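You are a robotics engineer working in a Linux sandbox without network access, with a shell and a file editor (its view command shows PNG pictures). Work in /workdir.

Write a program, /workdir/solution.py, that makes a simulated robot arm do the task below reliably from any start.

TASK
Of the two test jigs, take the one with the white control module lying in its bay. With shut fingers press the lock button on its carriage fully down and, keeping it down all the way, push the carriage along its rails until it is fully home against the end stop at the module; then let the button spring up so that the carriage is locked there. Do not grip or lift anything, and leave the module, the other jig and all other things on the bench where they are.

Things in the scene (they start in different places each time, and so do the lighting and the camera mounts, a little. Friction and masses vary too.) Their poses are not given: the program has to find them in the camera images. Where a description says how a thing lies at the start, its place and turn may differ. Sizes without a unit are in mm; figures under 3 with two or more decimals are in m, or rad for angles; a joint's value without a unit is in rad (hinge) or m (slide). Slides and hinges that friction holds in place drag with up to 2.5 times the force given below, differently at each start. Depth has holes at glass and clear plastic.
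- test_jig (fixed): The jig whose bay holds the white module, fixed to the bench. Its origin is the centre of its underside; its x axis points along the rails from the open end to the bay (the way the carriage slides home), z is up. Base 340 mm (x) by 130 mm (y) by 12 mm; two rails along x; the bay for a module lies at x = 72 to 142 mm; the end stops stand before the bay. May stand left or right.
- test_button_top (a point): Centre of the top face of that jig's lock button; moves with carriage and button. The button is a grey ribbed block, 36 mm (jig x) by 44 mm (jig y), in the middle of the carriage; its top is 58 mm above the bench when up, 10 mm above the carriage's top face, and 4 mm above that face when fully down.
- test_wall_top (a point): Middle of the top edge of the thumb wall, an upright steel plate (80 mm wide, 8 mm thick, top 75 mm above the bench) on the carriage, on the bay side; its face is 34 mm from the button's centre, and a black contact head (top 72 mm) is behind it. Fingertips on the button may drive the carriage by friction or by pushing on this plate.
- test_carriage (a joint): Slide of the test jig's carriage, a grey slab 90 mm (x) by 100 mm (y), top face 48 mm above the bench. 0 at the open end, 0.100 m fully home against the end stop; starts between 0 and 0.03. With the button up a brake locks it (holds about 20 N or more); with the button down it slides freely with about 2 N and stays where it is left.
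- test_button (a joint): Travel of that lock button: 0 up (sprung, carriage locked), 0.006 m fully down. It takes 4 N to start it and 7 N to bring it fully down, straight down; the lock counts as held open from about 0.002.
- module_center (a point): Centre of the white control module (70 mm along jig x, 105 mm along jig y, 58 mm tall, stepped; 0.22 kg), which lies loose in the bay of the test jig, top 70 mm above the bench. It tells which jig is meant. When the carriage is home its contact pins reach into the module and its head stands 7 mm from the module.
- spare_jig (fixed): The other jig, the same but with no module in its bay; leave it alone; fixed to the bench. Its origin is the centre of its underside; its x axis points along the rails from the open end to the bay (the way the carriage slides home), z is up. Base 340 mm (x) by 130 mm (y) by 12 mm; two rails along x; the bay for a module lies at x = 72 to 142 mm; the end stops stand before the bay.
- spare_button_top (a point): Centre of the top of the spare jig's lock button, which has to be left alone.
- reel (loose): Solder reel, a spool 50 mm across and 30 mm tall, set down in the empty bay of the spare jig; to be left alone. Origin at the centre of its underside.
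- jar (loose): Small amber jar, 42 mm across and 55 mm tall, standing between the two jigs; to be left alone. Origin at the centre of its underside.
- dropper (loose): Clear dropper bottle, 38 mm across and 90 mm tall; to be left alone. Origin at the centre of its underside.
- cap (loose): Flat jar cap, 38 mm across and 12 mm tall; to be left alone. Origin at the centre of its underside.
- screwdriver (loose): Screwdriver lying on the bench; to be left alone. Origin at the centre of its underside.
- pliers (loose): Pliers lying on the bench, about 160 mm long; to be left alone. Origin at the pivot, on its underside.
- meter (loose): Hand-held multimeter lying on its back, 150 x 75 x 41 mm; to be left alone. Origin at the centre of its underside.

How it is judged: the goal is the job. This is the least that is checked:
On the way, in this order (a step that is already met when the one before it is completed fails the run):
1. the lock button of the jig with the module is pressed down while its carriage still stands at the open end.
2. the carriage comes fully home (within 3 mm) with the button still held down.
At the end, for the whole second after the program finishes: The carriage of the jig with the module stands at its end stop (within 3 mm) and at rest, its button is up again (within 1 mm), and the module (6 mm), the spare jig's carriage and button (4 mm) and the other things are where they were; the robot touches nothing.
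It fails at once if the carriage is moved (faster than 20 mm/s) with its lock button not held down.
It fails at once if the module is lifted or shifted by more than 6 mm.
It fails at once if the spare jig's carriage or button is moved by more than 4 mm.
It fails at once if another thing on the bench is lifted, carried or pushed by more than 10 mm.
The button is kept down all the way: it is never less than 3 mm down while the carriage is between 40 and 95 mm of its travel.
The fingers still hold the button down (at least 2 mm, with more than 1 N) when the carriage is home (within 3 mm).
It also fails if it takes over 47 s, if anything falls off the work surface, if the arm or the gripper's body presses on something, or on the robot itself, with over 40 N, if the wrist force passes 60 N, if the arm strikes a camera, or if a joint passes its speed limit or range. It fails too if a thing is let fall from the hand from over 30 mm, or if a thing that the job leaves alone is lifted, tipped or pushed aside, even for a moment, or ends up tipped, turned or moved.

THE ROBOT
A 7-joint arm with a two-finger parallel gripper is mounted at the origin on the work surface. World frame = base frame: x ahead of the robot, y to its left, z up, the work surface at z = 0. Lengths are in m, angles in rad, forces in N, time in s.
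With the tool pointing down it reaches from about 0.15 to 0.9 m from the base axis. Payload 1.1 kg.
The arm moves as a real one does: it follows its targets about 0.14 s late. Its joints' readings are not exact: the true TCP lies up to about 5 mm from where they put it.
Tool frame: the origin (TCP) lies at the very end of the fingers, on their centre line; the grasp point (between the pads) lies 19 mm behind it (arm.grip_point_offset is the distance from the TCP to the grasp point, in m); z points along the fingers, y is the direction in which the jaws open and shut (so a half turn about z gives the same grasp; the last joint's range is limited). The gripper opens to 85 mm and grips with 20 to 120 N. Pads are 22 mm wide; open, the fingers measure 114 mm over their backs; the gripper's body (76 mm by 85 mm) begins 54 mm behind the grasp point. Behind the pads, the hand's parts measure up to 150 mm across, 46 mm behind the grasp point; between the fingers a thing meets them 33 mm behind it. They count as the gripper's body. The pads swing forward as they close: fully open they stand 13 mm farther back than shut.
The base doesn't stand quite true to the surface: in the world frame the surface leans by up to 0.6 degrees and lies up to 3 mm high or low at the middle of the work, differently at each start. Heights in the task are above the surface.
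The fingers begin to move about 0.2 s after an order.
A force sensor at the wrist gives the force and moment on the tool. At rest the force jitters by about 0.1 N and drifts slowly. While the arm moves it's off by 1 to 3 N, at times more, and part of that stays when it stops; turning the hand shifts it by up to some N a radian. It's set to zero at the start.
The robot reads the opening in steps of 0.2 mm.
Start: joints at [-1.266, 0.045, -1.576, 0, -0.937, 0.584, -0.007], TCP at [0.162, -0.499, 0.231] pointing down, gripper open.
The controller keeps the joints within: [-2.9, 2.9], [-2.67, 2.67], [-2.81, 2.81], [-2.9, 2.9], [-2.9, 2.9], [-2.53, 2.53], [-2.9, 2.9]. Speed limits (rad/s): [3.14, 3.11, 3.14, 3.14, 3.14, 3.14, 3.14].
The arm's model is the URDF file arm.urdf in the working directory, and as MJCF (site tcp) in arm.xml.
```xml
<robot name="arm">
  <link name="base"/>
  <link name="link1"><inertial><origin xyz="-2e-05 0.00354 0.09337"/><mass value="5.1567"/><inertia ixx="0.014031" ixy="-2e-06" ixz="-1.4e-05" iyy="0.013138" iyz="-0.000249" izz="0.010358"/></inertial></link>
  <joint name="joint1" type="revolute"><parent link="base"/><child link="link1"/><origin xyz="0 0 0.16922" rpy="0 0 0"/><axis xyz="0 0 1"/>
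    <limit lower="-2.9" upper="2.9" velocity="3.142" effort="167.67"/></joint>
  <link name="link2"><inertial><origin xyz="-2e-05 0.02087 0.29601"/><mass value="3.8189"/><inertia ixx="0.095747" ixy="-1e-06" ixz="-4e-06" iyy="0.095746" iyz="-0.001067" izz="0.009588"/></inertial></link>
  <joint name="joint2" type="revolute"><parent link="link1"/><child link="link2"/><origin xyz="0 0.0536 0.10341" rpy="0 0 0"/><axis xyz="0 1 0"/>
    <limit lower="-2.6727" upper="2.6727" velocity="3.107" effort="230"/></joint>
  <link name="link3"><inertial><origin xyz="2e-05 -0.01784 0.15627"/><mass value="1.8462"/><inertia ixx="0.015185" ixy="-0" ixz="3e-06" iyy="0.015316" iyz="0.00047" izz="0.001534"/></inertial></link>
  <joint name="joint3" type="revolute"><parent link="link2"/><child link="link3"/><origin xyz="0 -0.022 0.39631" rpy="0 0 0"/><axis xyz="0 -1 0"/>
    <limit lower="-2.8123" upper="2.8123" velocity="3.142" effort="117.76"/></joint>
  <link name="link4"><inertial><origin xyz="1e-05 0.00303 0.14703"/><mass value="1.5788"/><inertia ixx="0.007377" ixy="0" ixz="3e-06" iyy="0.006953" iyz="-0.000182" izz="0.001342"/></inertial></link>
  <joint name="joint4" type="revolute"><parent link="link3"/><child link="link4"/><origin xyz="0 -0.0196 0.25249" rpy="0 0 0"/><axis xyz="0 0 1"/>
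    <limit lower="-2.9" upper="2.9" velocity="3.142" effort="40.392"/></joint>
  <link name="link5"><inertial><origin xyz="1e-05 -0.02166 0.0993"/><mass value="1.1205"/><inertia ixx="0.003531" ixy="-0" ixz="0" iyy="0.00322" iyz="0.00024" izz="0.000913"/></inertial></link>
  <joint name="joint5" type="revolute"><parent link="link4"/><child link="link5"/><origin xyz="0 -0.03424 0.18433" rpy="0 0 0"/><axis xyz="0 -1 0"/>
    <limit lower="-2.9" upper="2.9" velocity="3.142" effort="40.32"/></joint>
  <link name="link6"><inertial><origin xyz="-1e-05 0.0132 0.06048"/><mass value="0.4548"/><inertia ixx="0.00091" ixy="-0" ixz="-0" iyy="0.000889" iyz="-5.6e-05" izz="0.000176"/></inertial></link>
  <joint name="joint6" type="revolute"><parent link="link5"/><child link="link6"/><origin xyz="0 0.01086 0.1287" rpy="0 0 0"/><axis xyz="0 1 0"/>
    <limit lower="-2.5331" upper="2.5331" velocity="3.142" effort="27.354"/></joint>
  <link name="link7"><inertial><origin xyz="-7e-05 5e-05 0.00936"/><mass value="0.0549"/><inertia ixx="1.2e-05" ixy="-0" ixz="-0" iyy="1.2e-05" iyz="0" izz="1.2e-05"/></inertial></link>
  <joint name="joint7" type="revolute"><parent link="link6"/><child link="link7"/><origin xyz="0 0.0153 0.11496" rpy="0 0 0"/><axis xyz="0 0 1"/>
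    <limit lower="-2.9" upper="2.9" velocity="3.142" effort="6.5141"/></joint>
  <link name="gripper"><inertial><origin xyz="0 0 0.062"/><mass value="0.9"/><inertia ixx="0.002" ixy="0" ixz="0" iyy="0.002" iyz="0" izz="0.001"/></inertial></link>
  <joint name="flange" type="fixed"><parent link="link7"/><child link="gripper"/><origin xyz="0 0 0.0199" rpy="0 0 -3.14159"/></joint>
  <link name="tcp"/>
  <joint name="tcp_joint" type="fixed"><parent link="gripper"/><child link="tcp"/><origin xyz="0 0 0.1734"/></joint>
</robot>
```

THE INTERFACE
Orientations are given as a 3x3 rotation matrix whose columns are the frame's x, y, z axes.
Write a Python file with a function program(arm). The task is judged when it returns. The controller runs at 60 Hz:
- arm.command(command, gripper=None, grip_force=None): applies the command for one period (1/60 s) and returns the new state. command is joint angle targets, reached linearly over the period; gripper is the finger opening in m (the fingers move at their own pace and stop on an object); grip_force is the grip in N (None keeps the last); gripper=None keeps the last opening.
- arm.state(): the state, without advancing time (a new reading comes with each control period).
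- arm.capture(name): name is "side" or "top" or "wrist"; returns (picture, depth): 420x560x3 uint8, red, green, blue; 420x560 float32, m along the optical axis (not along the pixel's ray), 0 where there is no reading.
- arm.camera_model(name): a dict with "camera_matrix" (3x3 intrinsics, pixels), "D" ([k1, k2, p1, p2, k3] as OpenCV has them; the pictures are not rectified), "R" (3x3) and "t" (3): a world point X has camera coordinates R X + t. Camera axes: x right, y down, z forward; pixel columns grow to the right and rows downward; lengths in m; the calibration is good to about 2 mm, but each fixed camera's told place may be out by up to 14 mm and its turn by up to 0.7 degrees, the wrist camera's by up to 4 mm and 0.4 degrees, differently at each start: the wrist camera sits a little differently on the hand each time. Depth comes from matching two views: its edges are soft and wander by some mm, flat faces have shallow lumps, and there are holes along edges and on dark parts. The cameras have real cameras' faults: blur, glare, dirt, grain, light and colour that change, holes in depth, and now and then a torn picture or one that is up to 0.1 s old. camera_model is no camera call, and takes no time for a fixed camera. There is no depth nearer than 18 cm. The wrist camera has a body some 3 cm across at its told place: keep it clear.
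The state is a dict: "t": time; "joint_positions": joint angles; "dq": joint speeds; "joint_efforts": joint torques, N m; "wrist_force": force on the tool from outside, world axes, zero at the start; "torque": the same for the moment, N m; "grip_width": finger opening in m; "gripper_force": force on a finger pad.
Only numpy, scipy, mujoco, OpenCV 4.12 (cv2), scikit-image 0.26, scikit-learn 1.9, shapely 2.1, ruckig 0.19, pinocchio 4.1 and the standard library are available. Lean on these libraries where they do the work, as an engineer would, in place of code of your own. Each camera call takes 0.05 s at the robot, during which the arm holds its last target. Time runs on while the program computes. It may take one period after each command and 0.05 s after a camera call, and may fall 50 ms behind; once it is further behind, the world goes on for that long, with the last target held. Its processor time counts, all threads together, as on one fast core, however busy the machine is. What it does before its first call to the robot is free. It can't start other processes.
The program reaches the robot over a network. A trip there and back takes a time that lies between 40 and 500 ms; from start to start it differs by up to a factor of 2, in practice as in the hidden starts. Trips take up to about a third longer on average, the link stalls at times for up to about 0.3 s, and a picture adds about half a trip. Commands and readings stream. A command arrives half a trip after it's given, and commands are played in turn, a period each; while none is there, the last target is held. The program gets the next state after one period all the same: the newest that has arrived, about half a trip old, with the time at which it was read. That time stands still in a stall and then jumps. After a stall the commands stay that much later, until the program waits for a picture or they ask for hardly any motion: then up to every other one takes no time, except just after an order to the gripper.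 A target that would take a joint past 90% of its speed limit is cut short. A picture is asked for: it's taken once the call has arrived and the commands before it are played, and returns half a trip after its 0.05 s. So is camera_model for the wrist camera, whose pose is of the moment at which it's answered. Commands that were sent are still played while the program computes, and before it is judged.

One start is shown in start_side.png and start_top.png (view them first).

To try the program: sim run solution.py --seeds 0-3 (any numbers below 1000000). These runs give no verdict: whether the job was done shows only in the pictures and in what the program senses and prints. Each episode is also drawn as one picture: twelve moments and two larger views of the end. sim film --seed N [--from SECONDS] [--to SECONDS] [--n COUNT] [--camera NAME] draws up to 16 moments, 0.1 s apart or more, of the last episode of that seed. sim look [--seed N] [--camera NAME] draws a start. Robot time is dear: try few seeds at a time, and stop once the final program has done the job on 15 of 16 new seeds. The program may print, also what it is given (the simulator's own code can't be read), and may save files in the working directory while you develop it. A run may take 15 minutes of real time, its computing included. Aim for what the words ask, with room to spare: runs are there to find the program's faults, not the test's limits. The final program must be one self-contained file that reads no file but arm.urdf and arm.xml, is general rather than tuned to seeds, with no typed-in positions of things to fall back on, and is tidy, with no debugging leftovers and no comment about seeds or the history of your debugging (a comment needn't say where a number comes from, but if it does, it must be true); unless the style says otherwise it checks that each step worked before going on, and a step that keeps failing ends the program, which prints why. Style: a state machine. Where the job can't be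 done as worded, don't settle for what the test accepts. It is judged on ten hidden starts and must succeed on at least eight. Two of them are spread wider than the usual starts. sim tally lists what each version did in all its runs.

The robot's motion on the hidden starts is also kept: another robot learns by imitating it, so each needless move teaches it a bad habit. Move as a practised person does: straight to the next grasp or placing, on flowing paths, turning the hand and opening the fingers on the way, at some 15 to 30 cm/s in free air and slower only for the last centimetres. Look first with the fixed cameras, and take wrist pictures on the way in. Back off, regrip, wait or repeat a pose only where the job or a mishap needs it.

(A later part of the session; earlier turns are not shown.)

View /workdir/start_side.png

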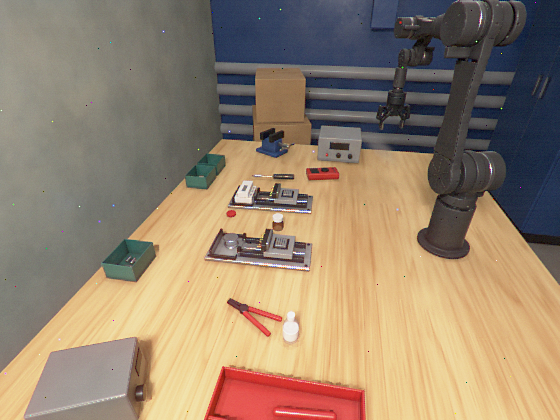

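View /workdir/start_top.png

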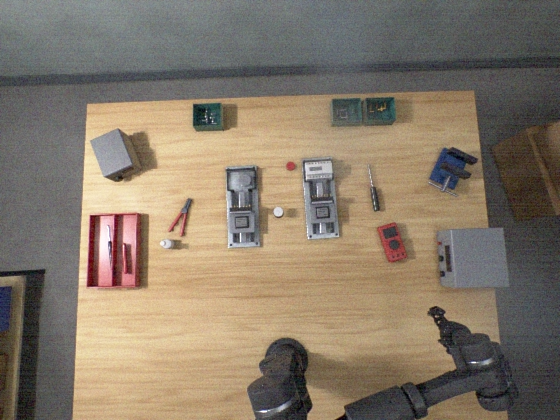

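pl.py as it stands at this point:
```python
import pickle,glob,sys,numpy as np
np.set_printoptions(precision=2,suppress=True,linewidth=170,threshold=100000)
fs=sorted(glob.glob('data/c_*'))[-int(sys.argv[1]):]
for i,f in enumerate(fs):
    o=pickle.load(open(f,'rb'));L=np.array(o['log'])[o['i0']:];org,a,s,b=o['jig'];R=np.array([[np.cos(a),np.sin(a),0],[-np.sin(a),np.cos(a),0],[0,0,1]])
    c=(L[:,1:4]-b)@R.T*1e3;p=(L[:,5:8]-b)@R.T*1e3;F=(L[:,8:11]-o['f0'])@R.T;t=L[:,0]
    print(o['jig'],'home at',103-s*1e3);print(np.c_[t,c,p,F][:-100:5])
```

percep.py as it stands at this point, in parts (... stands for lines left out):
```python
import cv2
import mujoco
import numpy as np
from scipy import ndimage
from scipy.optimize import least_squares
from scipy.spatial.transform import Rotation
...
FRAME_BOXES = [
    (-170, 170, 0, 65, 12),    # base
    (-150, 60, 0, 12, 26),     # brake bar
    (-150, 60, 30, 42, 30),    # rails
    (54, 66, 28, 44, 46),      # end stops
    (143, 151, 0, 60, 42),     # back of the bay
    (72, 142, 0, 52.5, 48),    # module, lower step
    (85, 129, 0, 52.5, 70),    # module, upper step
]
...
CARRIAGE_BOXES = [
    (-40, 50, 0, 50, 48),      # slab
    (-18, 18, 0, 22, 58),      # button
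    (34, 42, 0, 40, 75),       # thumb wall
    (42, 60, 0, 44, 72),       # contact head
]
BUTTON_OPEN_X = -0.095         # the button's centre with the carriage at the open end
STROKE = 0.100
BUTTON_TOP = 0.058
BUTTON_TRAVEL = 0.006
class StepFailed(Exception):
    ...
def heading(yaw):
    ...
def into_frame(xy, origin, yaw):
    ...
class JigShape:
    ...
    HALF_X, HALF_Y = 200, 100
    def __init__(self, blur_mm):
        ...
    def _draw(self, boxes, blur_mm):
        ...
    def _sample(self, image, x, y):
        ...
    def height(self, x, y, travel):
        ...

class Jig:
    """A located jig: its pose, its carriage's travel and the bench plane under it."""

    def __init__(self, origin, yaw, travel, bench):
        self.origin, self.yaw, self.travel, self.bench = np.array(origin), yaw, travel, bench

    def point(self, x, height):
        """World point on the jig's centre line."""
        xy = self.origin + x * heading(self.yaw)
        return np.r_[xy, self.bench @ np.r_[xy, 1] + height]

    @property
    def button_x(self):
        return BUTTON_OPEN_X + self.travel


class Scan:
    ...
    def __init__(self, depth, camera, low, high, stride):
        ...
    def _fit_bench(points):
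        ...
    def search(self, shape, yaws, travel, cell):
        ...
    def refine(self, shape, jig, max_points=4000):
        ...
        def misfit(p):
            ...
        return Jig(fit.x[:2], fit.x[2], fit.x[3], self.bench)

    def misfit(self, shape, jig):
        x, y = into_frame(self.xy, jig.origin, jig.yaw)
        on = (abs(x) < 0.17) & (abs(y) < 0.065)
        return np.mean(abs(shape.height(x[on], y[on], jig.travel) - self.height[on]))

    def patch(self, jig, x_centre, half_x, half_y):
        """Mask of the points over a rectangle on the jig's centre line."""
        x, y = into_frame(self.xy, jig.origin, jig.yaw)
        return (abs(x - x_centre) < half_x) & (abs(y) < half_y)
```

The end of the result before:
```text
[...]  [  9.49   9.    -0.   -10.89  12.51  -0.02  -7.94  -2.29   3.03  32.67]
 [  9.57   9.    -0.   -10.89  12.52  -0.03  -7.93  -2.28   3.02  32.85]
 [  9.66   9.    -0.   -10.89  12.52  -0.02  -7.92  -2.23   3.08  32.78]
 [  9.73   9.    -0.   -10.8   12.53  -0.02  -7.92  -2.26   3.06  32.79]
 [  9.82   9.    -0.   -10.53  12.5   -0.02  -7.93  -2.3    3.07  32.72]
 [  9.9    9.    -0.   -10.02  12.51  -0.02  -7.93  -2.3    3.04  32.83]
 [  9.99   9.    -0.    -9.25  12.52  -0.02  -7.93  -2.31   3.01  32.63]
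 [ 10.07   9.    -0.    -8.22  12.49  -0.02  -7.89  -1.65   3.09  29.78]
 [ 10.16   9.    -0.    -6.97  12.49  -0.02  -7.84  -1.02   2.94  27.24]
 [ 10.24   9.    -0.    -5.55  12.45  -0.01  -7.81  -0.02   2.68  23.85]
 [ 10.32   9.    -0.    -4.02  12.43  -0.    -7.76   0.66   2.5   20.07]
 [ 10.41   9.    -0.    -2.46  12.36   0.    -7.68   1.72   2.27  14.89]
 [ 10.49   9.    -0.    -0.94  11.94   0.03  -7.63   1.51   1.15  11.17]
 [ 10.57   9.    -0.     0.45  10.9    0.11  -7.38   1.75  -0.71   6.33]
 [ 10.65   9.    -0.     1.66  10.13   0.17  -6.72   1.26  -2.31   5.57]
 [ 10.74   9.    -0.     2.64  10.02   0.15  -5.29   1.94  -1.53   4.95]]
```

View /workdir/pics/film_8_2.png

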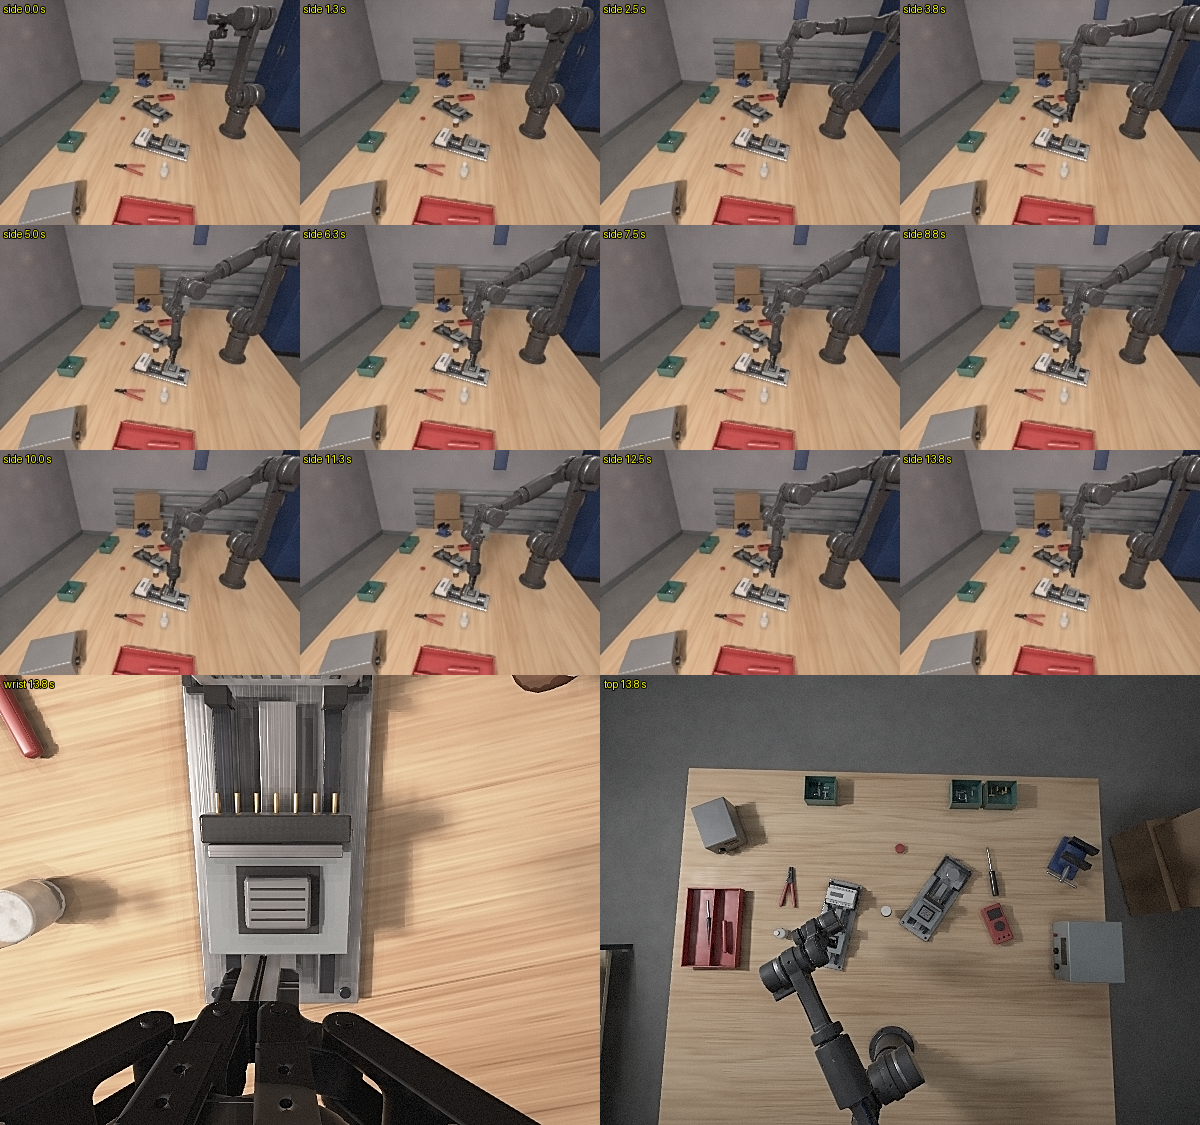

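```bash
cd /workdir; cat > solution.py <<'E'
"""Slide the carriage of the test jig that holds the module home, with its lock button held down.

States: LOCATE (top camera) -> APPROACH -> LOOK (wrist camera) -> PRESS -> SLIDE -> RELEASE -> VERIFY.
Lengths are in m, forces in N and angles in rad unless a name or comment says otherwise.
"""
from collections import Counter, deque
from enum import Enum, auto

import cv2
import mujoco
import numpy as np
from ruckig import InputParameter, Ruckig, Trajectory
from scipy import ndimage
from scipy.optimize import least_squares
from scipy.spatial.transform import Rotation

PERIOD = 1 / 60
MAX_FAILURES = 3               # of any one state
TIME_BUDGET = 36.0             # s; no new attempt is begun after this

# The jig as boxes in its own frame, mm: (x from, x to, |y| from, |y| to, top).
FRAME_BOXES = [
    (-170, 170, 0, 65, 12),    # base
    (-150, 60, 0, 12, 26),     # bar between the rails
    (-150, 60, 30, 42, 30),    # rails
    (54, 66, 28, 44, 46),      # end stops
    (143, 151, 0, 60, 42),     # back of the bay
    (72, 142, 0, 52.5, 48),    # module, lower step
    (85, 129, 0, 52.5, 70),    # module, upper step
]
# The carriage likewise, with x counted from the button's centre.
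CARRIAGE_BOXES = [
    (-40, 50, 0, 50, 48),      # slab
    (-18, 18, 0, 22, 58),      # button
    (34, 42, 0, 40, 75),       # thumb wall
    (42, 60, 0, 44, 72),       # contact head
]
BUTTON_OPEN_X = -0.095         # the button's centre with the carriage at the open end
STROKE = 0.100
START_TRAVEL = 0.015           # middle of the range in which the carriage starts
BUTTON_TOP = 0.058
SLAB_TOP = 0.048
MODULE_X = 0.107
MODULE_TOP = 0.070
SEARCH_AREA = ((0.05, -0.70), (1.05, 0.70))   # the bench in front of the arm

# Motion.
FREE_SPEED = 0.28
DESCENT_SPEED = 0.18
TOUCH_SPEED = 0.016
SLIDE_SPEED = 0.06
CREEP_SPEED = 0.010
RELEASE_SPEED = 0.025
LOOK_X, LOOK_HEIGHT = -0.060, 0.19   # from here the wrist camera sees the button and the end stops
CLEAR_HEIGHT = 0.16
PRESS_AHEAD = 0.006            # the fingers land this far from the button's centre towards the wall
WALL_GAP = 0.034 - 0.011 - PRESS_AHEAD   # what the fingers can slip before the wall drives the carriage
HEIGHT_DOUBT = 0.007           # of the button's height as the wrist camera sees it
TOUCH_TO_BOTTOM = 0.0052       # button travel left when TOUCH_FORCE is felt

# Forces.
TOUCH_FORCE = 3.0
DOWN_FORCE = 10.0              # more than the spring gives: the button is on its lower stop
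HOLD_FORCE = 16.0
HOLD_GAIN = 0.00015            # m/s of height correction per N of error
STOP_FORCE = 9.0               # well above the free carriage's drag
ABORT_FORCE = 45.0


E
sed -n '/^class StepFailed/,$p' percep.py >> solution.py
cat >> solution.py <<'E'


def speed_profile(length, speed, acceleration, start_speed=0.0, end_speed=0.0):
    """Distance covered after each control period of a jerk-limited move."""
    move = InputParameter(1)
    move.current_position, move.current_velocity = [0.0], [start_speed]
    move.target_position, move.target_velocity = [length], [end_speed]
    move.max_velocity, move.max_acceleration, move.max_jerk = [speed], [acceleration], [6 * acceleration]
    trajectory = Trajectory(1)
    Ruckig(1).calculate(move, trajectory)
    steps = max(1, round(trajectory.duration / PERIOD))
    return [trajectory.at_time(trajectory.duration * k / steps)[0][0] for k in range(1, steps + 1)]


class Hand:
    """The shut fingers, pointing down. A pose is (x, y, z, yaw of the tool's x axis)."""

    def __init__(self, arm):
        self.model = mujoco.MjModel.from_xml_path("arm.xml")
        self.data = mujoco.MjData(self.model)
        self.arm = arm
        self.forces = deque(maxlen=4)
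        self.force_zero = np.zeros(3)
        self._read(arm.state())
        self.joints = np.array(self.state["joint_positions"], float)
        position, rotation = self._forward(self.joints)
        self.pose = np.r_[position, np.arctan2(rotation[1, 0], rotation[0, 0])]

    def _forward(self, joints):
        self.data.qpos[:] = joints
        mujoco.mj_kinematics(self.model, self.data)
        mujoco.mj_comPos(self.model, self.data)
        site = self.data.site("tcp")
        return site.xpos.copy(), site.xmat.reshape(3, 3).copy()

    def _inverse(self, pose):
        cos, sin = heading(pose[3])
        wanted = np.array([[cos, sin, 0], [sin, -cos, 0], [0, 0, -1]])
        joints, jacobian = self.joints.copy(), np.zeros((6, 7))
        for _ in range(3):
            position, rotation = self._forward(joints)
            mujoco.mj_jacSite(self.model, self.data, jacobian[:3], jacobian[3:], self.model.site("tcp").id)
            error = np.r_[pose[:3] - position, Rotation.from_matrix(wanted @ rotation.T).as_rotvec()]
            joints += np.linalg.lstsq(jacobian, error, rcond=None)[0]
        if np.linalg.norm(error) > 1e-3 or np.any(abs(joints) > self.model.jnt_range[:, 1] - 0.02):
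            raise StepFailed("the pose is out of the arm's reach")
        return joints

    def _read(self, state):
        self.state = state
        self.tip = self._forward(state["joint_positions"])[0]
        self.forces.append(np.array(state["wrist_force"]))

    @property
    def force(self):
        return np.mean(self.forces, axis=0) - self.force_zero

    def zero_force(self):
        self.force_zero = np.mean(self.forces, axis=0)

    def step(self, pose):
        """Command a pose for one control period."""
        self.joints = self._inverse(pose)
        self.pose = np.array(pose)
        self._read(self.arm.command(self.joints, gripper=0.0))

    def move(self, goal, speed, via=None, start_speed=0.0, end_speed=0.0):
        """Move to a pose in a straight line, or on a curve that bends towards the pose `via`."""
        via = (self.pose + goal) / 2 if via is None else via
        u = np.linspace(0, 1, 200)[:, None]
        curve = (1 - u) ** 2 * self.pose + 2 * u * (1 - u) * via + u ** 2 * goal
        pieces = np.diff(curve, axis=0) * [1, 1, 1, 0.15]   # a turn counts as 0.15 m per rad
        covered = np.r_[0, np.cumsum(np.linalg.norm(pieces, axis=1))]
        for distance in speed_profile(covered[-1], speed, 0.7, start_speed, end_speed):
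            self.step([np.interp(distance, covered, column) for column in curve.T])

    def settle(self):
        """Let the arm catch up with its target, so that a picture and its pose agree."""
        for _ in range(90):
            if np.linalg.norm(self.tip - self.pose[:3]) < 0.002:
                return
            self.step(self.pose)


class State(Enum):
    LOCATE = auto()
    APPROACH = auto()
    LOOK = auto()
    PRESS = auto()
    SLIDE = auto()
    RELEASE = auto()
    VERIFY = auto()
    BACK_OFF = auto()
    DONE = auto()


class Job:
    """The state machine. Each state's method returns the next state or raises StepFailed."""

    def __init__(self, arm):
        self.coarse_shape, self.fine_shape = JigShape(4.0), JigShape(1.5)
        self.arm = arm
        self.hand = Hand(arm)
        self.jig = None

    def run(self):
        steps = {   # state: (what it does, where to go on if it fails)
            State.LOCATE: (self.locate, State.LOCATE),
            State.APPROACH: (self.approach, State.LOCATE),
            State.LOOK: (self.look, State.LOOK),
            State.PRESS: (self.press, State.BACK_OFF),
            State.SLIDE: (self.slide, State.BACK_OFF),
            State.RELEASE: (self.release, State.BACK_OFF),
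            State.VERIFY: (self.verify, State.VERIFY),
            State.BACK_OFF: (self.back_off, State.BACK_OFF),
        }
        failures = Counter()
        state = State.LOCATE
        while state is not State.DONE:
            action, recovery = steps[state]
            try:
                state = action()
            except StepFailed as reason:
                print(f"{state.name} failed: {reason}")
                failures[state] += 1
                if failures[state] >= MAX_FAILURES or self.arm.state()["t"] > TIME_BUDGET:
                    if recovery is State.BACK_OFF and state is not State.BACK_OFF:
                        self.lift_clear()
                    print(f"Giving up in {state.name}: {reason}")
                    return
                state = recovery
        print("Done: the carriage is home and its button is up.")

    def locate(self):
        """Find the jig with the module in the top camera's depth picture."""
        _, depth = self.arm.capture("top")
        scan = Scan(depth, self.arm.camera_model("top"), *SEARCH_AREA, stride=1)
        rough = scan.search(self.coarse_shape, np.radians(np.arange(-180, 180, 6)), START_TRAVEL, cell=0.008)
        jig = scan.refine(self.coarse_shape, rough)
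        misfit = scan.misfit(self.coarse_shape, jig)
        if misfit > 0.007:
            raise StepFailed(f"nothing on the bench has the jig's shape (misfit {misfit * 1000:.1f} mm)")
        if abs(scan.level(jig, MODULE_X, 0.015, 0.045) - MODULE_TOP) > 0.012:
            raise StepFailed("the best matching jig has no module in its bay")
        self.jig = jig
        return State.APPROACH

    def approach(self):
        """Go above the carriage, turning the hand along the rails and shutting it on the way."""
        self.hand.move(self.jig.pose(LOOK_X, LOOK_HEIGHT), FREE_SPEED)
        return State.LOOK

    def look(self):
        """Measure the jig from close by."""
        self.measure_jig()
        if self.hand.state["grip_width"] > 0.004:
            raise StepFailed("the fingers are not shut")
        return State.PRESS

    def press(self):
        """Come down on the button, feel for its top and push it onto its lower stop."""
        hand = self.hand
        above = self.jig.pose(self.jig.button_x + PRESS_AHEAD, BUTTON_TOP + HEIGHT_DOUBT)
        via = np.r_[above[:2], (hand.pose[2] + above[2]) / 2, above[3]]
        hand.move(above, DESCENT_SPEED, via, end_speed=TOUCH_SPEED)

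        while True:
            if hand.tip[2] > above[2]:
                hand.zero_force()
            if hand.force[2] > TOUCH_FORCE:
                break
            if hand.pose[2] < above[2] - 2 * HEIGHT_DOUBT - TOUCH_TO_BOTTOM:
                raise StepFailed("no button was felt")
            self.lower_towards(hand.tip[2] - TOUCH_TO_BOTTOM)

        touch_z = hand.tip[2]
        bottom = touch_z - TOUCH_TO_BOTTOM - 0.001
        while hand.pose[2] > bottom and hand.force[2] < DOWN_FORCE:
            self.lower_towards(bottom)
        for _ in range(round(3.0 / PERIOD)):
            if hand.force[2] > DOWN_FORCE:
                break
            self.hold_down(hand.pose[:2])
        else:
            raise StepFailed("the button's lower stop was not felt")
        if touch_z - hand.tip[2] < 0.003:
            raise StepFailed("what the fingers pressed did not give way like the button")
        return State.SLIDE

    def slide(self):
        """Push the carriage along the rails with the button down until the end stop is felt."""
        hand = self.hand
        start, along = hand.pose[:2].copy(), heading(self.jig.yaw)
        to_go = STROKE - self.jig.travel
        pushed = 0.0
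        if to_go > 0.008:
            for pushed in speed_profile(to_go - 0.004, SLIDE_SPEED, 0.2, end_speed=CREEP_SPEED):
                self.hold_down(start + pushed * along)
                if -hand.force[:2] @ along > 2 * STOP_FORCE:
                    raise StepFailed("the carriage jammed on the way")

        for _ in range(round(6.0 / PERIOD)):
            reached = (hand.tip[:2] - start) @ along
            if -hand.force[:2] @ along > STOP_FORCE and reached > to_go - 0.008:
                return State.RELEASE
            if reached > to_go + WALL_GAP + 0.010:
                break
            if pushed < reached + 0.005:
                pushed += CREEP_SPEED * PERIOD
            self.hold_down(start + pushed * along)
        raise StepFailed("the end stop was not felt where it should be")

    def release(self):
        """Let the button up while still leaning towards the end stop."""
        self.lift_clear()
        return State.VERIFY

    def verify(self):
        """Check that the carriage is home and locked; if it stands short, push it again."""
        scan = self.measure_jig()
        short = STROKE - self.jig.travel
        print(f"Carriage seen at {self.jig.travel * 1000:.1f} mm of its {STROKE * 1000:.0f} mm.")
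        if short > 0.004:
            if self.arm.state()["t"] > TIME_BUDGET:
                raise StepFailed("the carriage is not home")
            return State.PRESS
        if scan.level(self.jig, self.jig.button_x, 0.012, 0.016) < BUTTON_TOP - 0.003:
            raise StepFailed("the button has not come up")
        return State.DONE

    def back_off(self):
        self.lift_clear()
        return State.LOOK

    def measure_jig(self):
        """Update the jig from a wrist picture, and return that picture's scan."""
        self.hand.settle()
        _, depth = self.arm.capture("wrist")
        old = self.jig
        scan = Scan(depth, self.arm.camera_model("wrist"), old.origin - 0.24, old.origin + 0.24, stride=2)
        jig = scan.search(self.coarse_shape, [old.yaw], old.travel, cell=0.004)
        jig = scan.refine(self.fine_shape, scan.refine(self.coarse_shape, jig))
        misfit = scan.misfit(self.fine_shape, jig)
        if misfit > 0.005 or not -0.008 < jig.travel < STROKE + 0.008:
            raise StepFailed(f"the wrist picture does not match the jig (misfit {misfit * 1000:.1f} mm)")
        self.jig = jig
        return scan

    def lower_towards(self, z):
        """One period of slow descent, no farther than to the height z."""
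        drop = np.clip(self.hand.pose[2] - z, 0, TOUCH_SPEED * PERIOD)
        self.hand.step(self.hand.pose - [0, 0, drop, 0])

    def hold_down(self, xy):
        """One period of motion to xy, with the height trimmed to keep HOLD_FORCE on the button."""
        hand = self.hand
        if np.linalg.norm(hand.force) > ABORT_FORCE:
            raise StepFailed("the force on the fingers is too high")
        z = hand.pose[2] + HOLD_GAIN * (hand.force[2] - HOLD_FORCE) * PERIOD
        hand.step(np.r_[xy, z, hand.pose[3]])

    def lift_clear(self):
        """Rise straight up, slowly until the button is free. The carriage is now where the fingers left it."""
        hand = self.hand
        self.jig.travel = np.clip(self.jig.along(hand.tip) - PRESS_AHEAD - BUTTON_OPEN_X, 0, STROKE)
        hand.move(hand.pose + [0, 0, 0.014, 0], RELEASE_SPEED, end_speed=RELEASE_SPEED)
        clear = np.r_[hand.pose[:2], self.jig.pose(0, CLEAR_HEIGHT)[2], hand.pose[3]]
        hand.move(clear, DESCENT_SPEED, start_speed=RELEASE_SPEED)


def program(arm):
    cv2.setNumThreads(1)
    Job(arm).run()
E
python - <<'E'
s=open('solution.py').read()
s=s.replace('''    def point(self, x, height):
        """World point on the jig's centre line."""
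        xy = self.origin + x * heading(self.yaw)
        return np.r_[xy, self.bench @ np.r_[xy, 1] + height]
''','''    def pose(self, x, height):
        """Hand pose over the jig's centre line, turned along the rails."""
        xy = self.origin + x * heading(self.yaw)
        return np.r_[xy, self.bench @ np.r_[xy, 1] + height, self.yaw]

    def along(self, point):
        return into_frame(point, self.origin, self.yaw)[0]
''')
a=s.index('    def patch(');b=s.index('def speed_profile')
s=s[:a]+'''    def level(self, jig, x_centre, half_x, half_y):
        """Median height over a rectangle on the jig's centre line."""
        x, y = into_frame(self.xy, jig.origin, jig.yaw)
        on = (abs(x - x_centre) < half_x) & (abs(y) < half_y)
        if on.sum() < 10:
            raise StepFailed("a part of the jig has no depth readings")
        return np.median(self.height[on])


'''+s[b:]
open('solution.py','w').write(s)
E
cat > wrap.txt <<'E'

import pickle,time
_program=program
class Spy:
    def __init__(s,arm): s.arm=arm;s.log=[];s.pics=[];s.job=None;s.ph='';s.jigs=[]
    def state(s): return s.arm.state()
    def camera_model(s,n):
        m=s.arm.camera_model(n);s.pics[-1].append(m);return m
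    def capture(s,n):
        r=s.arm.capture(n);s.pics.append([n,*r]);return r
    def command(s,q,**k):
        r=s.arm.command(q,**k);h=s.job.hand
        s.log.append((s.ph,np.r_[r['t'],h.pose[:3],h._forward(r['joint_positions'])[0],r['wrist_force']-h.force_zero,r['joint_efforts'],q]));return r
def program(arm):
    cv2.setNumThreads(1)
    spy=Spy(arm);job=Job(spy);spy.job=job
    def w(n):
        f=getattr(job,n)
        def g():
            spy.ph=n
            try: return f()
            finally:
                if n in('locate','look','verify') and job.jig: j=job.jig;spy.jigs.append((n,j.origin,j.yaw,j.travel,j.pose(j.button_x,.058)[:3]))
        setattr(job,n,g)
    for n in'locate approach look press slide release verify back_off'.split():w(n)
    try: job.run()
    finally:
        f='data/r_%d.pkl'%(time.time()*1000);print(f)
        pickle.dump(dict(log=spy.log,pics=spy.pics,jigs=spy.jigs),open(f,'wb'))
E
cat > pl.py <<'E'
import pickle,glob,sys,numpy as np
np.set_printoptions(precision=1,suppress=True,linewidth=170,threshold=100000)
fs=sorted(glob.glob('data/r_*'))[-int(sys.argv[1]):] if sys.argv[1].isdigit() else [sys.argv[1]]
for f in fs:
    o=pickle.load(open(f,'rb'));ph=np.array([l[0] for l in o['log']]);L=np.array([l[1] for l in o['log']])
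    _,org,a,s,b=o['jigs'][1];R=np.array([[np.cos(a),np.sin(a),0],[-np.sin(a),np.cos(a),0],[0,0,1]])
    c=(L[:,1:4]-b)@R.T*1e3;p=(L[:,4:7]-b)@R.T*1e3;F=L[:,7:10]@R.T;t=L[:,0]
    k=np.flatnonzero(ph=='slide');r=np.flatnonzero(ph=='release')
    print(f,'org',org*1e3,'yaw %.1f s %.1f'%(np.degrees(a),s*1e3),end=' ')
    if len(k): print('slide %.1fs Fz %.1f..%.1f |Fy| %.1f Fx %.1f z %.1f..%.1f over %.1f peak %.1f'%(t[k[-1]]-t[k[0]],F[k,2].min(),F[k,2].max(),abs(F[k,1]).max(),np.median(F[k,0]),p[k,2].min(),p[k,2].max(),p[k[-1],0]-p[k[0],0]-100+s*1e3,np.linalg.norm(F[k[0]-30:],axis=1).max()),'end %.1f'%(o['jigs'][-1][3]*1e3),'moved %.1f'%((o['jigs'][-1][4]-b)@R[0]*1e3+s*1e3))
    if len(sys.argv)>2:
      for i in np.flatnonzero(p[:,2]<14)[::int(sys.argv[2])]: print(ph[i][:5],'%.2f'%t[i],c[i],p[i],F[i],L[i,[11,12,14]])
E
cat solution.py wrap.txt > dev.py; sim run dev.py --seeds 2-3; python pl.py 2 4
```

```text
seed 2: ran (12.8 s, 0.19 s of it while the program computed)
  peaks (forces smoothed over 0.04 s; joint_speed as a share of its limit): {'wrist_N': 32.41, 'joint_speed': 0.27}
  printed:
    Carriage seen at 100.8 mm of its 100 mm.
    Done: the carriage is home and its button is up.
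    data/r_1799217730386.pkl
seed 3: ran (11.39 s, 0.23 s of it while the program computed)
  peaks (forces smoothed over 0.04 s; joint_speed as a share of its limit): {'wrist_N': 30.65, 'joint_speed': 0.18}
  printed:
    Carriage seen at 101.0 mm of its 100 mm.
    Done: the carriage is home and its button is up.
    data/r_1799217729345.pkl
seed 2 drawn, picture: /workdir/pics/film_10_2.png
seed 3 drawn, picture: /workdir/pics/film_10_3.png
2 run
data/r_1799217729345.pkl org [ 545.3 -194.9] yaw -13.9 s 20.1 slide 2.7s Fz 15.0..27.6 |Fy| 2.8 Fx -2.4 z -8.0..-6.9 over 0.7 peak 30.9 end 101.0 moved 99.4
press 4.14 [6.  0.  7.1] [ 5.2  0.1 12.9] [ 0.3 -0.1 -0.7] [-19.8  15.9   2.3]
press 4.22 [6.  0.  6.3] [5.4 0.  9.2] [ 0.3 -0.   0.5] [-18.4  15.1   2.3]
press 4.28 [6.  0.  5.2] [5.8 0.  8. ] [-0.1 -0.1  0.2] [-17.   14.5   2.2]
press 4.35 [6.  0.  4.1] [ 6.3 -0.   7.5] [-0.3 -0.3 -0. ] [-13.8  13.5   2.3]
press 4.42 [6.  0.  3.1] [ 6.6 -0.1  7. ] [-0.   0.3  0.1] [-13.1  13.2   2.2]
press 4.47 [6. 0. 2.] [ 6.6 -0.1  6.3] [-0.1  0.4  0.3] [-13.4  13.3   2.3]
press 4.54 [6.  0.  0.9] [ 6.5 -0.   5.1] [-0.3  0.4 -0.1] [-13.9  13.5   2.3]
press 4.62 [ 6.   0.  -0.1] [ 6.3 -0.   3.7] [ 0.   0.3 -0.1] [-14.2  13.6   2.3]
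press 4.68 [ 6.   0.  -1.2] [6.2 0.  2.5] [ 0.1  0.3 -0. ] [-14.3  13.6   2.3]
press 4.74 [ 6.   0.  -2.3] [6.1 0.  1.4] [ 0.   0.4 -0.2] [-14.3  13.5   2.3]
press 4.81 [ 6.   0.  -3.3] [6.1 0.  0.3] [-0.   0.5 -0.2] [-14.3  13.5   2.3]
press 4.88 [ 6.   0.  -4.4] [ 6.   0.  -0.8] [ 0.   0.7 -0.3] [-14.3  13.4   2.2]
press 4.94 [ 6.   0.  -5.5] [ 6.1  0.  -1.9] [-0.2  0.3  0.7] [-14.2  13.3   2.2]
press 5.01 [ 6.   0.  -6.5] [ 6.1  0.  -2.7] [-0.6  0.4  3.4] [-13.   12.4   2.3]
press 5.08 [ 6.   0.  -7.6] [ 6.1  0.  -3.7] [-0.7  0.3  4.4] [-12.1  11.9   2.5]
press 5.15 [ 6.   0.  -8.7] [ 6.1  0.  -4.7] [-1.   0.7  4.9] [-11.9  11.9   2.5]
press 5.21 [ 6.   0.  -9.3] [ 6.2  0.  -5.6] [-1.3  0.5  5.3] [-11.9  11.8   2.5]
press 5.28 [ 6.   0.  -9.4] [ 6.2  0.  -6.8] [-1.2  0.7  5.8] [-11.7  11.5   2.5]
press 5.34 [ 6.   0.  -9.5] [ 6.2  0.  -7.7] [-1.4  0.8  6.6] [-12.2  11.5   2.5]
slide 5.41 [ 6.   0.  -9.6] [ 6.5  0.  -7.9] [-1.9  1.4 16.1] [-8.2 10.3  2.4]
slide 5.48 [ 6.2  0.  -9.6] [ 6.8  0.  -7.9] [-1.8  1.4 15.6] [-7.7 10.1  2.4]
slide 5.54 [ 6.9  0.  -9.6] [ 7.   0.  -7.8] [-1.7  1.5 15.1] [-7.4 10.   2.4]
slide 5.62 [ 8.5  0.  -9.6] [ 7.1  0.  -7.9] [-1.8  1.5 15. ] [-6.1 10.8  2.4]
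slide 5.67 [11.   0.  -9.6] [ 7.2  0.  -7.9] [-1.9  1.4 20.4] [-4.4 12.9  2.3]
slide 5.74 [14.3  0.  -9.6] [ 7.6  0.1 -8. ] [-2.7  1.5 27.6] [ 0.9 15.4  2.2]
slide 5.81 [18.1  0.  -9.5] [ 9.  0. -8.] [-2.8  1.5 25.8] [ 1.5 16.   2.4]
slide 5.88 [22.1 -0.  -9.4] [11.9 -0.  -7.9] [-3.6  2.8 25.8] [ 1.  16.   2.5]
slide 5.94 [26.1  0.  -9.3] [14.8  0.  -7.9] [-2.4  2.6 25. ] [-0.1 15.8  2.3]
slide 6.01 [30.1  0.  -9.2] [18.2  0.  -7.9] [-3.2  1.7 24.8] [-1.3 15.5  2.4]
slide 6.08 [34.1  0.  -9.1] [22.   0.  -7.8] [-2.5  1.7 25. ] [-2.3 15.4  2.3]
slide 6.14 [38.1  0.  -9. ] [26.   0.  -7.7] [-2.5  1.4 24.7] [-2.9 15.3  2.3]
slide 6.22 [42.2  0.  -8.9] [30.5  0.  -7.7] [-3.2  1.7 24.4] [-3.3 15.4  2.3]
slide 6.28 [46.2  0.  -8.8] [34.   0.  -7.6] [-2.7  2.2 23.9] [-3.7 15.5  2.3]
slide 6.34 [50.2  0.  -8.8] [38.   0.  -7.5] [-2.8  1.9 23.6] [-4.  15.7  2.3]
slide 6.41 [54.2 -0.  -8.7] [41.9  0.1 -7.5] [-2.1  2.5 23.3] [-4.4 15.8  2.3]
slide 6.48 [58.2  0.  -8.6] [46.4  0.  -7.4] [-2.6  1.7 23.5] [-4.7 15.9  2.3]
slide 6.54 [62.2  0.  -8.5] [49.9  0.  -7.4] [-2.8  1.7 22.8] [-5.  16.   2.3]
slide 6.61 [66.2  0.  -8.5] [53.8  0.1 -7.3] [-2.3  2.  23.4] [-5.4 16.1  2.3]
slide 6.67 [70.2  0.  -8.4] [57.8  0.1 -7.3] [-2.7  2.2 22.6] [-5.7 16.2  2.4]
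slide 6.75 [74.  -0.  -8.3] [62.3  0.1 -7.2] [-2.2  2.2 22.6] [-6.  16.4  2.4]
slide 6.82 [77.1  0.  -8.3] [66.3  0.1 -7.2] [-2.5  1.5 22.1] [-6.5 16.4  2.4]
slide 6.88 [79.3  0.  -8.2] [69.7  0.1 -7.1] [-2.6  1.6 21.7] [-7.3 16.2  2.3]
slide 6.95 [80.7  0.  -8.1] [74.   0.1 -7.1] [-2.4  2.  21.5] [-8.8 15.6  2.2]
slide 7.02 [81.6  0.  -8.1] [77.3  0.1 -7. ] [-1.6  1.6 21.8] [-9.9 15.2  2.2]
slide 7.08 [82.2 -0.  -8. ] [79.5  0.1 -7. ] [-1.8  1.6 21.5] [-10.4  15.    2.1]
slide 7.15 [82.9  0.  -8. ] [81.5  0.1 -6.9] [-1.5  1.9 20.6] [-10.1  15.4   2.1]
slide 7.21 [83.6  0.  -7.9] [82.4  0.1 -6.9] [-1.9  1.9 20.8] [-9.5 15.8  2.2]
slide 7.28 [84.2  0.  -7.9] [83.2  0.1 -6.9] [-1.9  1.4 20.5] [-9.  16.4  2.2]
slide 7.32 [84.9  0.  -7.8] [83.5  0.1 -6.9] [-2.3  1.5 20.2] [-8.9 16.5  2.3]
slide 7.41 [85.6  0.  -7.8] [84.3  0.1 -6.9] [-2.2  1.6 19.7] [-9.1 16.7  2.3]
slide 7.47 [86.2  0.  -7.8] [84.9  0.1 -6.9] [-1.9  1.7 19.8] [-10.   16.3   2.2]
slide 7.54 [86.9  0.  -7.7] [85.4  0.1 -6.9] [-1.9  1.5 19.7] [-9.  16.9  2.2]
slide 7.61 [87.6  0.  -7.7] [85.7  0.1 -6.9] [-2.2  1.4 19.6] [-8.9 17.1  2.3]
slide 7.67 [88.2  0.  -7.6] [86.2  0.1 -6.9] [-2.1  1.4 19.6] [-9.2 17.1  2.3]
slide 7.75 [88.9  0.  -7.6] [86.8  0.1 -6.9] [-3.3  1.4 19.9] [-9.5 17.2  2.4]
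slide 7.82 [89.6  0.  -7.6] [86.9  0.1 -6.9] [-4.5  0.9 21.3] [-9.  17.6  2.6]
slide 7.88 [90.2 -0.  -7.5] [86.9  0.1 -6.9] [-5.8  0.7 22.4] [-8.7 17.9  2.7]
slide 7.94 [90.9  0.  -7.5] [86.9  0.1 -6.9] [-7.4  0.6 23.5] [-8.4 18.3  2.9]
slide 8.02 [91.6  0.  -7.4] [87.   0.1 -7. ] [-9.   0.4 24.7] [-8.1 18.7  3.1]
relea 8.07 [91.9  0.  -7.3] [87.1  0.2 -7. ] [-10.1   0.2  25.6] [-7.9 19.1  3.2]
relea 8.13 [91.9 -0.  -6.6] [87.1  0.2 -7. ] [-11.5  -0.1  26.4] [-7.7 19.4  3.3]
relea 8.21 [91.9  0.  -5.1] [87.1  0.2 -7. ] [-12.9  -0.4  27.1] [-7.5 19.8  3.6]
relea 8.28 [91.9  0.  -3.4] [87.2  0.2 -7. ] [-13.7  -0.3  27.5] [-8.7 19.8  4. ]
relea 8.35 [91.9 -0.  -1.7] [87.1  0.2 -7. ] [-12.8  -0.6  23.2] [-11.3  21.3   3.9]
relea 8.42 [91.9  0.  -0. ] [87.1  0.2 -6.9] [-11.5  -0.8  18.7] [-17.3  23.    3.5]
relea 8.48 [91.9  0.   1.6] [87.1  0.2 -6.8] [-9.8 -0.9 13.6] [-23.9  24.3   3.1]
relea 8.54 [91.9  0.   3.3] [87.   0.2 -6.7] [-8.3 -1.1  9.2] [-29.6  25.4   2.7]
relea 8.61 [91.9  0.   5. ] [87.   0.2 -6.5] [-6.6 -0.8  6.1] [-36.1  26.3   2.1]
relea 8.68 [91.9  0.   6.7] [87.   0.2 -6.1] [-5.9 -0.8  6. ] [-41.9  25.8   1.9]
relea 8.75 [91.9  0.   8.5] [86.9  0.2 -5. ] [-5.8 -0.8  5.1] [-41.9  25.8   1.8]
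relea 8.81 [91.9 -0.  11.6] [87.   0.2 -3.7] [-5.  -0.9  4.6] [-41.3  25.9   1.6]
relea 8.88 [91.9  0.  17.2] [87.7  0.2 -1.8] [-3.6 -0.4  3. ] [-43.4  26.7   1.1]
relea 8.94 [91.9  0.  25.7] [89.4  0.2  0.6] [ 0.2  0.2 -0.6] [-45.3  26.3  -0.1]
relea 9.01 [91.9 -0.  36.5] [90.9  0.1  4.5] [ 0.8  0.1 -0.8] [-46.5  26.   -0.4]
relea 9.08 [91.9  0.  48.4] [91.1  0.2 10.5] [ 0.3  1.1 -1. ] [-48.1  27.2  -0.2]
data/r_1799217730386.pkl org [471.  224.6] yaw -12.6 s 21.2 slide 2.8s Fz 17.0..31.9 |Fy| 7.1 Fx -3.0 z -6.2..-5.7 over 1.1 peak 32.9 end 100.8 moved 99.7
press 5.45 [ 6. -0.  7.] [ 5.5 -0.6 13.5] [ 0.3 -0.8 -0. ] [-16.6  16.1   2.2]
press 5.52 [ 6.  -0.   6.5] [ 5.5 -0.5  9.8] [-0.3 -0.1  0.4] [-15.5  15.3   2.2]
press 5.58 [ 6.  -0.   5.4] [ 5.8 -0.2  8.1] [-0.1  0.3  0.3] [-14.2  14.6   2.2]
press 5.65 [ 6.  -0.   4.4] [6.1 0.1 7.6] [ 0.1 -0.  -0.2] [-11.2  13.7   2.2]
press 5.72 [ 6.  -0.   3.3] [6.4 0.4 7.2] [ 0.1 -0.1  0.3] [-9.8 13.2  2.2]
press 5.78 [ 6.  -0.   2.2] [6.5 0.5 6.4] [-0.2  0.2  0.2] [-10.   13.2   2.2]
press 5.85 [ 6.  -0.   1.2] [6.4 0.4 5.3] [-0.3 -0.3 -0. ] [-10.5  13.4   2.2]
press 5.92 [ 6.  -0.   0.1] [6.2 0.3 4.1] [-0.4 -0.2 -0.1] [-10.9  13.5   2.2]
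press 5.98 [ 6. -0. -1.] [6.1 0.2 2.8] [-0.2  0.2 -0.2] [-11.   13.5   2.2]
press 6.05 [ 6. -0. -2.] [6.1 0.1 1.7] [-0.6  0.2  0.1] [-11.1  13.5   2.2]
press 6.12 [ 6.  -0.  -3.1] [6.  0.1 0.5] [-0.3  0.1 -0.2] [-11.1  13.4   2.2]
press 6.18 [ 6.  -0.  -4.2] [ 6.1  0.1 -0.5] [-0.6  0.2  2.2] [-10.4  12.8   2.2]
press 6.24 [ 6.  -0.  -5.2] [ 6.1  0.1 -1.2] [-0.9 -0.5  3.8] [-9.3 12.   2.4]
press 6.32 [ 6.  -0.  -6.3] [ 6.1  0.1 -2.2] [-1.  -0.6  4.5] [-8.9 11.9  2.5]
press 6.38 [ 6.  -0.  -7.3] [ 6.1  0.2 -3.3] [-1.3 -0.5  4.9] [-8.9 11.8  2.5]
press 6.45 [ 6.  -0.  -7.4] [ 6.1  0.2 -4.4] [-1.2 -0.5  5.9] [-8.9 11.6  2.4]
press 6.52 [ 6.  -0.  -7.5] [ 6.1  0.2 -5.3] [-1.5 -0.8  6.3] [-8.7 11.4  2.5]
press 6.58 [ 6.  -0.  -7.6] [ 6.2  0.2 -5.9] [-2.4 -1.7 15.5] [-7.5 10.4  2.6]
slide 6.65 [ 6.1 -0.  -7.6] [ 6.2  0.2 -6. ] [-2.8 -1.9 17.4] [-4.9 10.1  2.8]
slide 6.72 [ 6.5 -0.  -7.6] [ 6.2  0.2 -6. ] [-2.8 -2.  17.5] [-4.5  9.9  2.9]
slide 6.78 [ 7.6 -0.  -7.6] [ 6.2  0.2 -6. ] [-2.9 -2.4 17.5] [-4. 10.  3.]
slide 6.85 [ 9.6 -0.  -7.6] [ 6.2  0.3 -6. ] [-2.8 -2.6 17.8] [-2.6 10.9  3.1]
slide 6.92 [12.5 -0.  -7.6] [ 6.3  0.3 -6.1] [-2.8 -3.4 25.2] [-0.2 13.5  3.1]
slide 6.98 [16.1 -0.  -7.5] [ 6.5  0.4 -6.2] [-3.4 -6.3 31.9] [ 4.5 15.2  3.4]
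slide 7.05 [20.1 -0.  -7.3] [ 7.7  0.4 -6.2] [-3.6 -6.6 31.7] [ 4.9 15.8  4. ]
slide 7.12 [24.1 -0.  -7.1] [10.   0.4 -6.1] [-3.1 -6.1 30.8] [ 3.8 15.8  4. ]
slide 7.17 [28.1 -0.  -7. ] [12.8  0.4 -6.1] [-3.2 -6.2 30.2] [ 2.2 15.5  3.9]
slide 7.25 [32.1 -0.  -6.9] [16.7  0.4 -6.1] [-3.6 -6.5 29.7] [ 1.5 15.7  3.9]
slide 7.32 [36.1 -0.  -6.7] [20.4  0.4 -6.1] [-4.1 -6.3 28.2] [ 0.9 16.   3.8]
slide 7.38 [40.1  0.  -6.6] [24.2  0.5 -6.1] [-3.7 -5.6 27.4] [ 0.2 16.2  3.8]
slide 7.45 [44.1  0.  -6.5] [28.2  0.5 -6. ] [-3.2 -5.6 26.6] [-0.5 16.4  3.7]
slide 7.52 [48.1  0.  -6.4] [32.2  0.5 -6. ] [-3.  -4.9 25.6] [-1.  16.6  3.7]
slide 7.58 [52.2  0.  -6.3] [36.1  0.5 -6. ] [-3.  -5.  25.5] [-1.5 16.9  3.6]
slide 7.65 [56.2  0.  -6.2] [40.1  0.5 -6. ] [-3.4 -4.9 24.4] [-2.  17.1  3.6]
slide 7.71 [60.2  0.  -6.1] [43.6  0.5 -6. ] [-3.4 -4.6 23.3] [-2.4 17.3  3.5]
slide 7.78 [64.2 -0.  -6. ] [48.1  0.5 -5.9] [-4.1 -4.3 22.6] [-2.9 17.5  3.5]
slide 7.85 [68.2 -0.  -6. ] [52.   0.6 -5.9] [-3.9 -4.7 22.3] [-3.3 17.7  3.5]
slide 7.92 [72.  -0.  -5.9] [56.   0.6 -5.9] [-3.5 -4.2 22.1] [-3.7 17.9  3.4]
slide 7.97 [75.3 -0.  -5.8] [59.5  0.6 -5.9] [-3.7 -3.9 21.9] [-4.  18.   3.4]
slide 8.05 [77.8 -0.  -5.8] [64.   0.6 -5.8] [-3.4 -3.3 21.5] [-4.7 18.   3.4]
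slide 8.12 [79.3 -0.  -5.7] [67.8  0.6 -5.8] [-3.  -3.5 21.4] [-5.8 17.8  3.3]
slide 8.18 [80.3  0.  -5.7] [71.3  0.6 -5.8] [-2.9 -4.1 20.9] [-6.9 17.4  3.3]
slide 8.25 [80.8  0.  -5.6] [74.2  0.7 -5.8] [-2.9 -3.5 20.3] [-7.7 17.2  3.2]
slide 8.32 [80.8  0.  -5.6] [76.2  0.7 -5.8] [-2.8 -3.5 19.9] [-7.8 17.3  3.2]
slide 8.38 [81.5 -0.  -5.5] [77.6  0.7 -5.8] [-2.8 -3.5 19.7] [-7.8 17.5  3.2]
slide 8.45 [82.2 -0.  -5.5] [78.4  0.7 -5.8] [-2.4 -3.6 19.1] [-7.5 17.8  3.2]
slide 8.52 [82.8  0.  -5.5] [78.8  0.7 -5.8] [-2.8 -3.3 18.8] [-6.4 18.5  3.2]
slide 8.58 [83.5 -0.  -5.4] [79.2  0.7 -5.7] [-2.9 -3.1 18.1] [-6.4 18.7  3.2]
slide 8.65 [84.2 -0.  -5.4] [79.8  0.7 -5.7] [-2.8 -3.1 18.3] [-6.7 18.7  3.2]
slide 8.72 [84.8  0.  -5.4] [80.4  0.7 -5.7] [-2.9 -3.  17.9] [-6.9 18.7  3.2]
slide 8.78 [85.5 -0.  -5.4] [81.   0.7 -5.7] [-2.9 -3.1 17.8] [-7.1 18.8  3.2]
slide 8.84 [86.2 -0.  -5.4] [81.6  0.7 -5.7] [-3.  -3.1 18.1] [-7.2 18.8  3.2]
slide 8.92 [86.8 -0.  -5.3] [82.3  0.7 -5.7] [-2.9 -2.9 17.6] [-7.2 18.8  3.2]
slide 8.98 [87.5 -0.  -5.3] [83.   0.7 -5.7] [-3.  -2.8 17.7] [-7.3 18.9  3.2]
slide 9.05 [88.2 -0.  -5.3] [83.7  0.7 -5.7] [-2.9 -2.9 17.6] [-7.4 18.9  3.2]
slide 9.12 [88.8  0.  -5.3] [84.3  0.7 -5.7] [-3.  -2.7 17.7] [-7.5 18.9  3.2]
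slide 9.18 [89.5 -0.  -5.3] [84.9  0.7 -5.7] [-2.9 -2.8 17.2] [-7.5 19.   3.2]
slide 9.25 [90.2  0.  -5.3] [85.6  0.7 -5.7] [-2.9 -2.6 17.1] [-7.6 19.   3.2]
slide 9.32 [90.8 -0.  -5.3] [86.   0.6 -5.7] [-6.  -0.7 18.3] [-7.5 19.2  3.3]
slide 9.38 [91.2 -0.  -5.2] [86.1  0.6 -5.8] [-8.4  0.4 19.5] [-7.1 19.5  3.5]
relea 9.45 [91.2 -0.  -5.2] [86.1  0.6 -5.8] [-9.9  0.7 20.4] [-6.9 19.7  3.6]
relea 9.52 [91.2  0.  -4.8] [86.1  0.6 -5.8] [-11.2   0.4  21.5] [-7.3 19.6  3.7]
relea 9.57 [91.2 -0.  -3.4] [86.2  0.6 -5.8] [-11.7   0.2  21.9] [-7.3 19.7  3.8]
relea 9.62 [91.2 -0.  -1.7] [86.2  0.6 -5.8] [-11.8   0.3  21.8] [-7.3 20.   3.8]
relea 9.62 [91.2 -0.  -0. ] [86.2  0.6 -5.8] [-11.8   0.3  21.8] [-7.3 20.   3.8]
relea 9.78 [91.2 -0.   1.7] [86.2  0.5 -5.7] [-10.8   0.9  16.4] [-13.7  21.8   3.1]
relea 9.85 [91.2 -0.   3.3] [86.1  0.5 -5.7] [-10.5   1.1  15.1] [-16.4  22.4   2.7]
relea 9.92 [91.2 -0.   5. ] [86.1  0.5 -5.6] [-9.6  1.2 11. ] [-22.7  23.6   2.1]
relea 9.98 [91.2 -0.   6.7] [86.2  0.5 -5.5] [-7.4  0.9  6.4] [-29.6  25.    1.4]
relea 10.04 [91.2  0.   8.4] [86.3  0.4 -5.2] [-6.7  1.6  6.5] [-35.7  24.8   1.1]
relea 10.12 [91.2  0.  10.1] [86.4  0.4 -4.3] [-5.7  1.3  5.2] [-37.2  24.5   0.9]
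relea 10.18 [91.2  0.  12.8] [86.5  0.3 -2.9] [-5.4  0.6  4.6] [-36.4  24.5   0.9]
relea 10.24 [91.2  0.  17.7] [86.7  0.3 -1.6] [-4.5  0.2  4. ] [-37.3  25.2   0.7]
relea 10.32 [91.2 -0.  25.5] [87.5  0.4  0.8] [-0.2 -0.2 -1. ] [-38.9  25.9  -0. ]
relea 10.38 [91.2 -0.  35.9] [89.2  0.8  3.8] [-0.4  0.3 -0.3] [-39.   25.1  -0.5]
relea 10.45 [91.2  0.  47.6] [89.8  0.5  7.2] [-0.3  0.1 -0.6] [-39.9  25.5  -0.3]
relea 10.52 [91.2 -0.  59.6] [90.1  0.2 11.4] [ 0.1  0.5 -0.9] [-42.2  26.6  -0.3]
```

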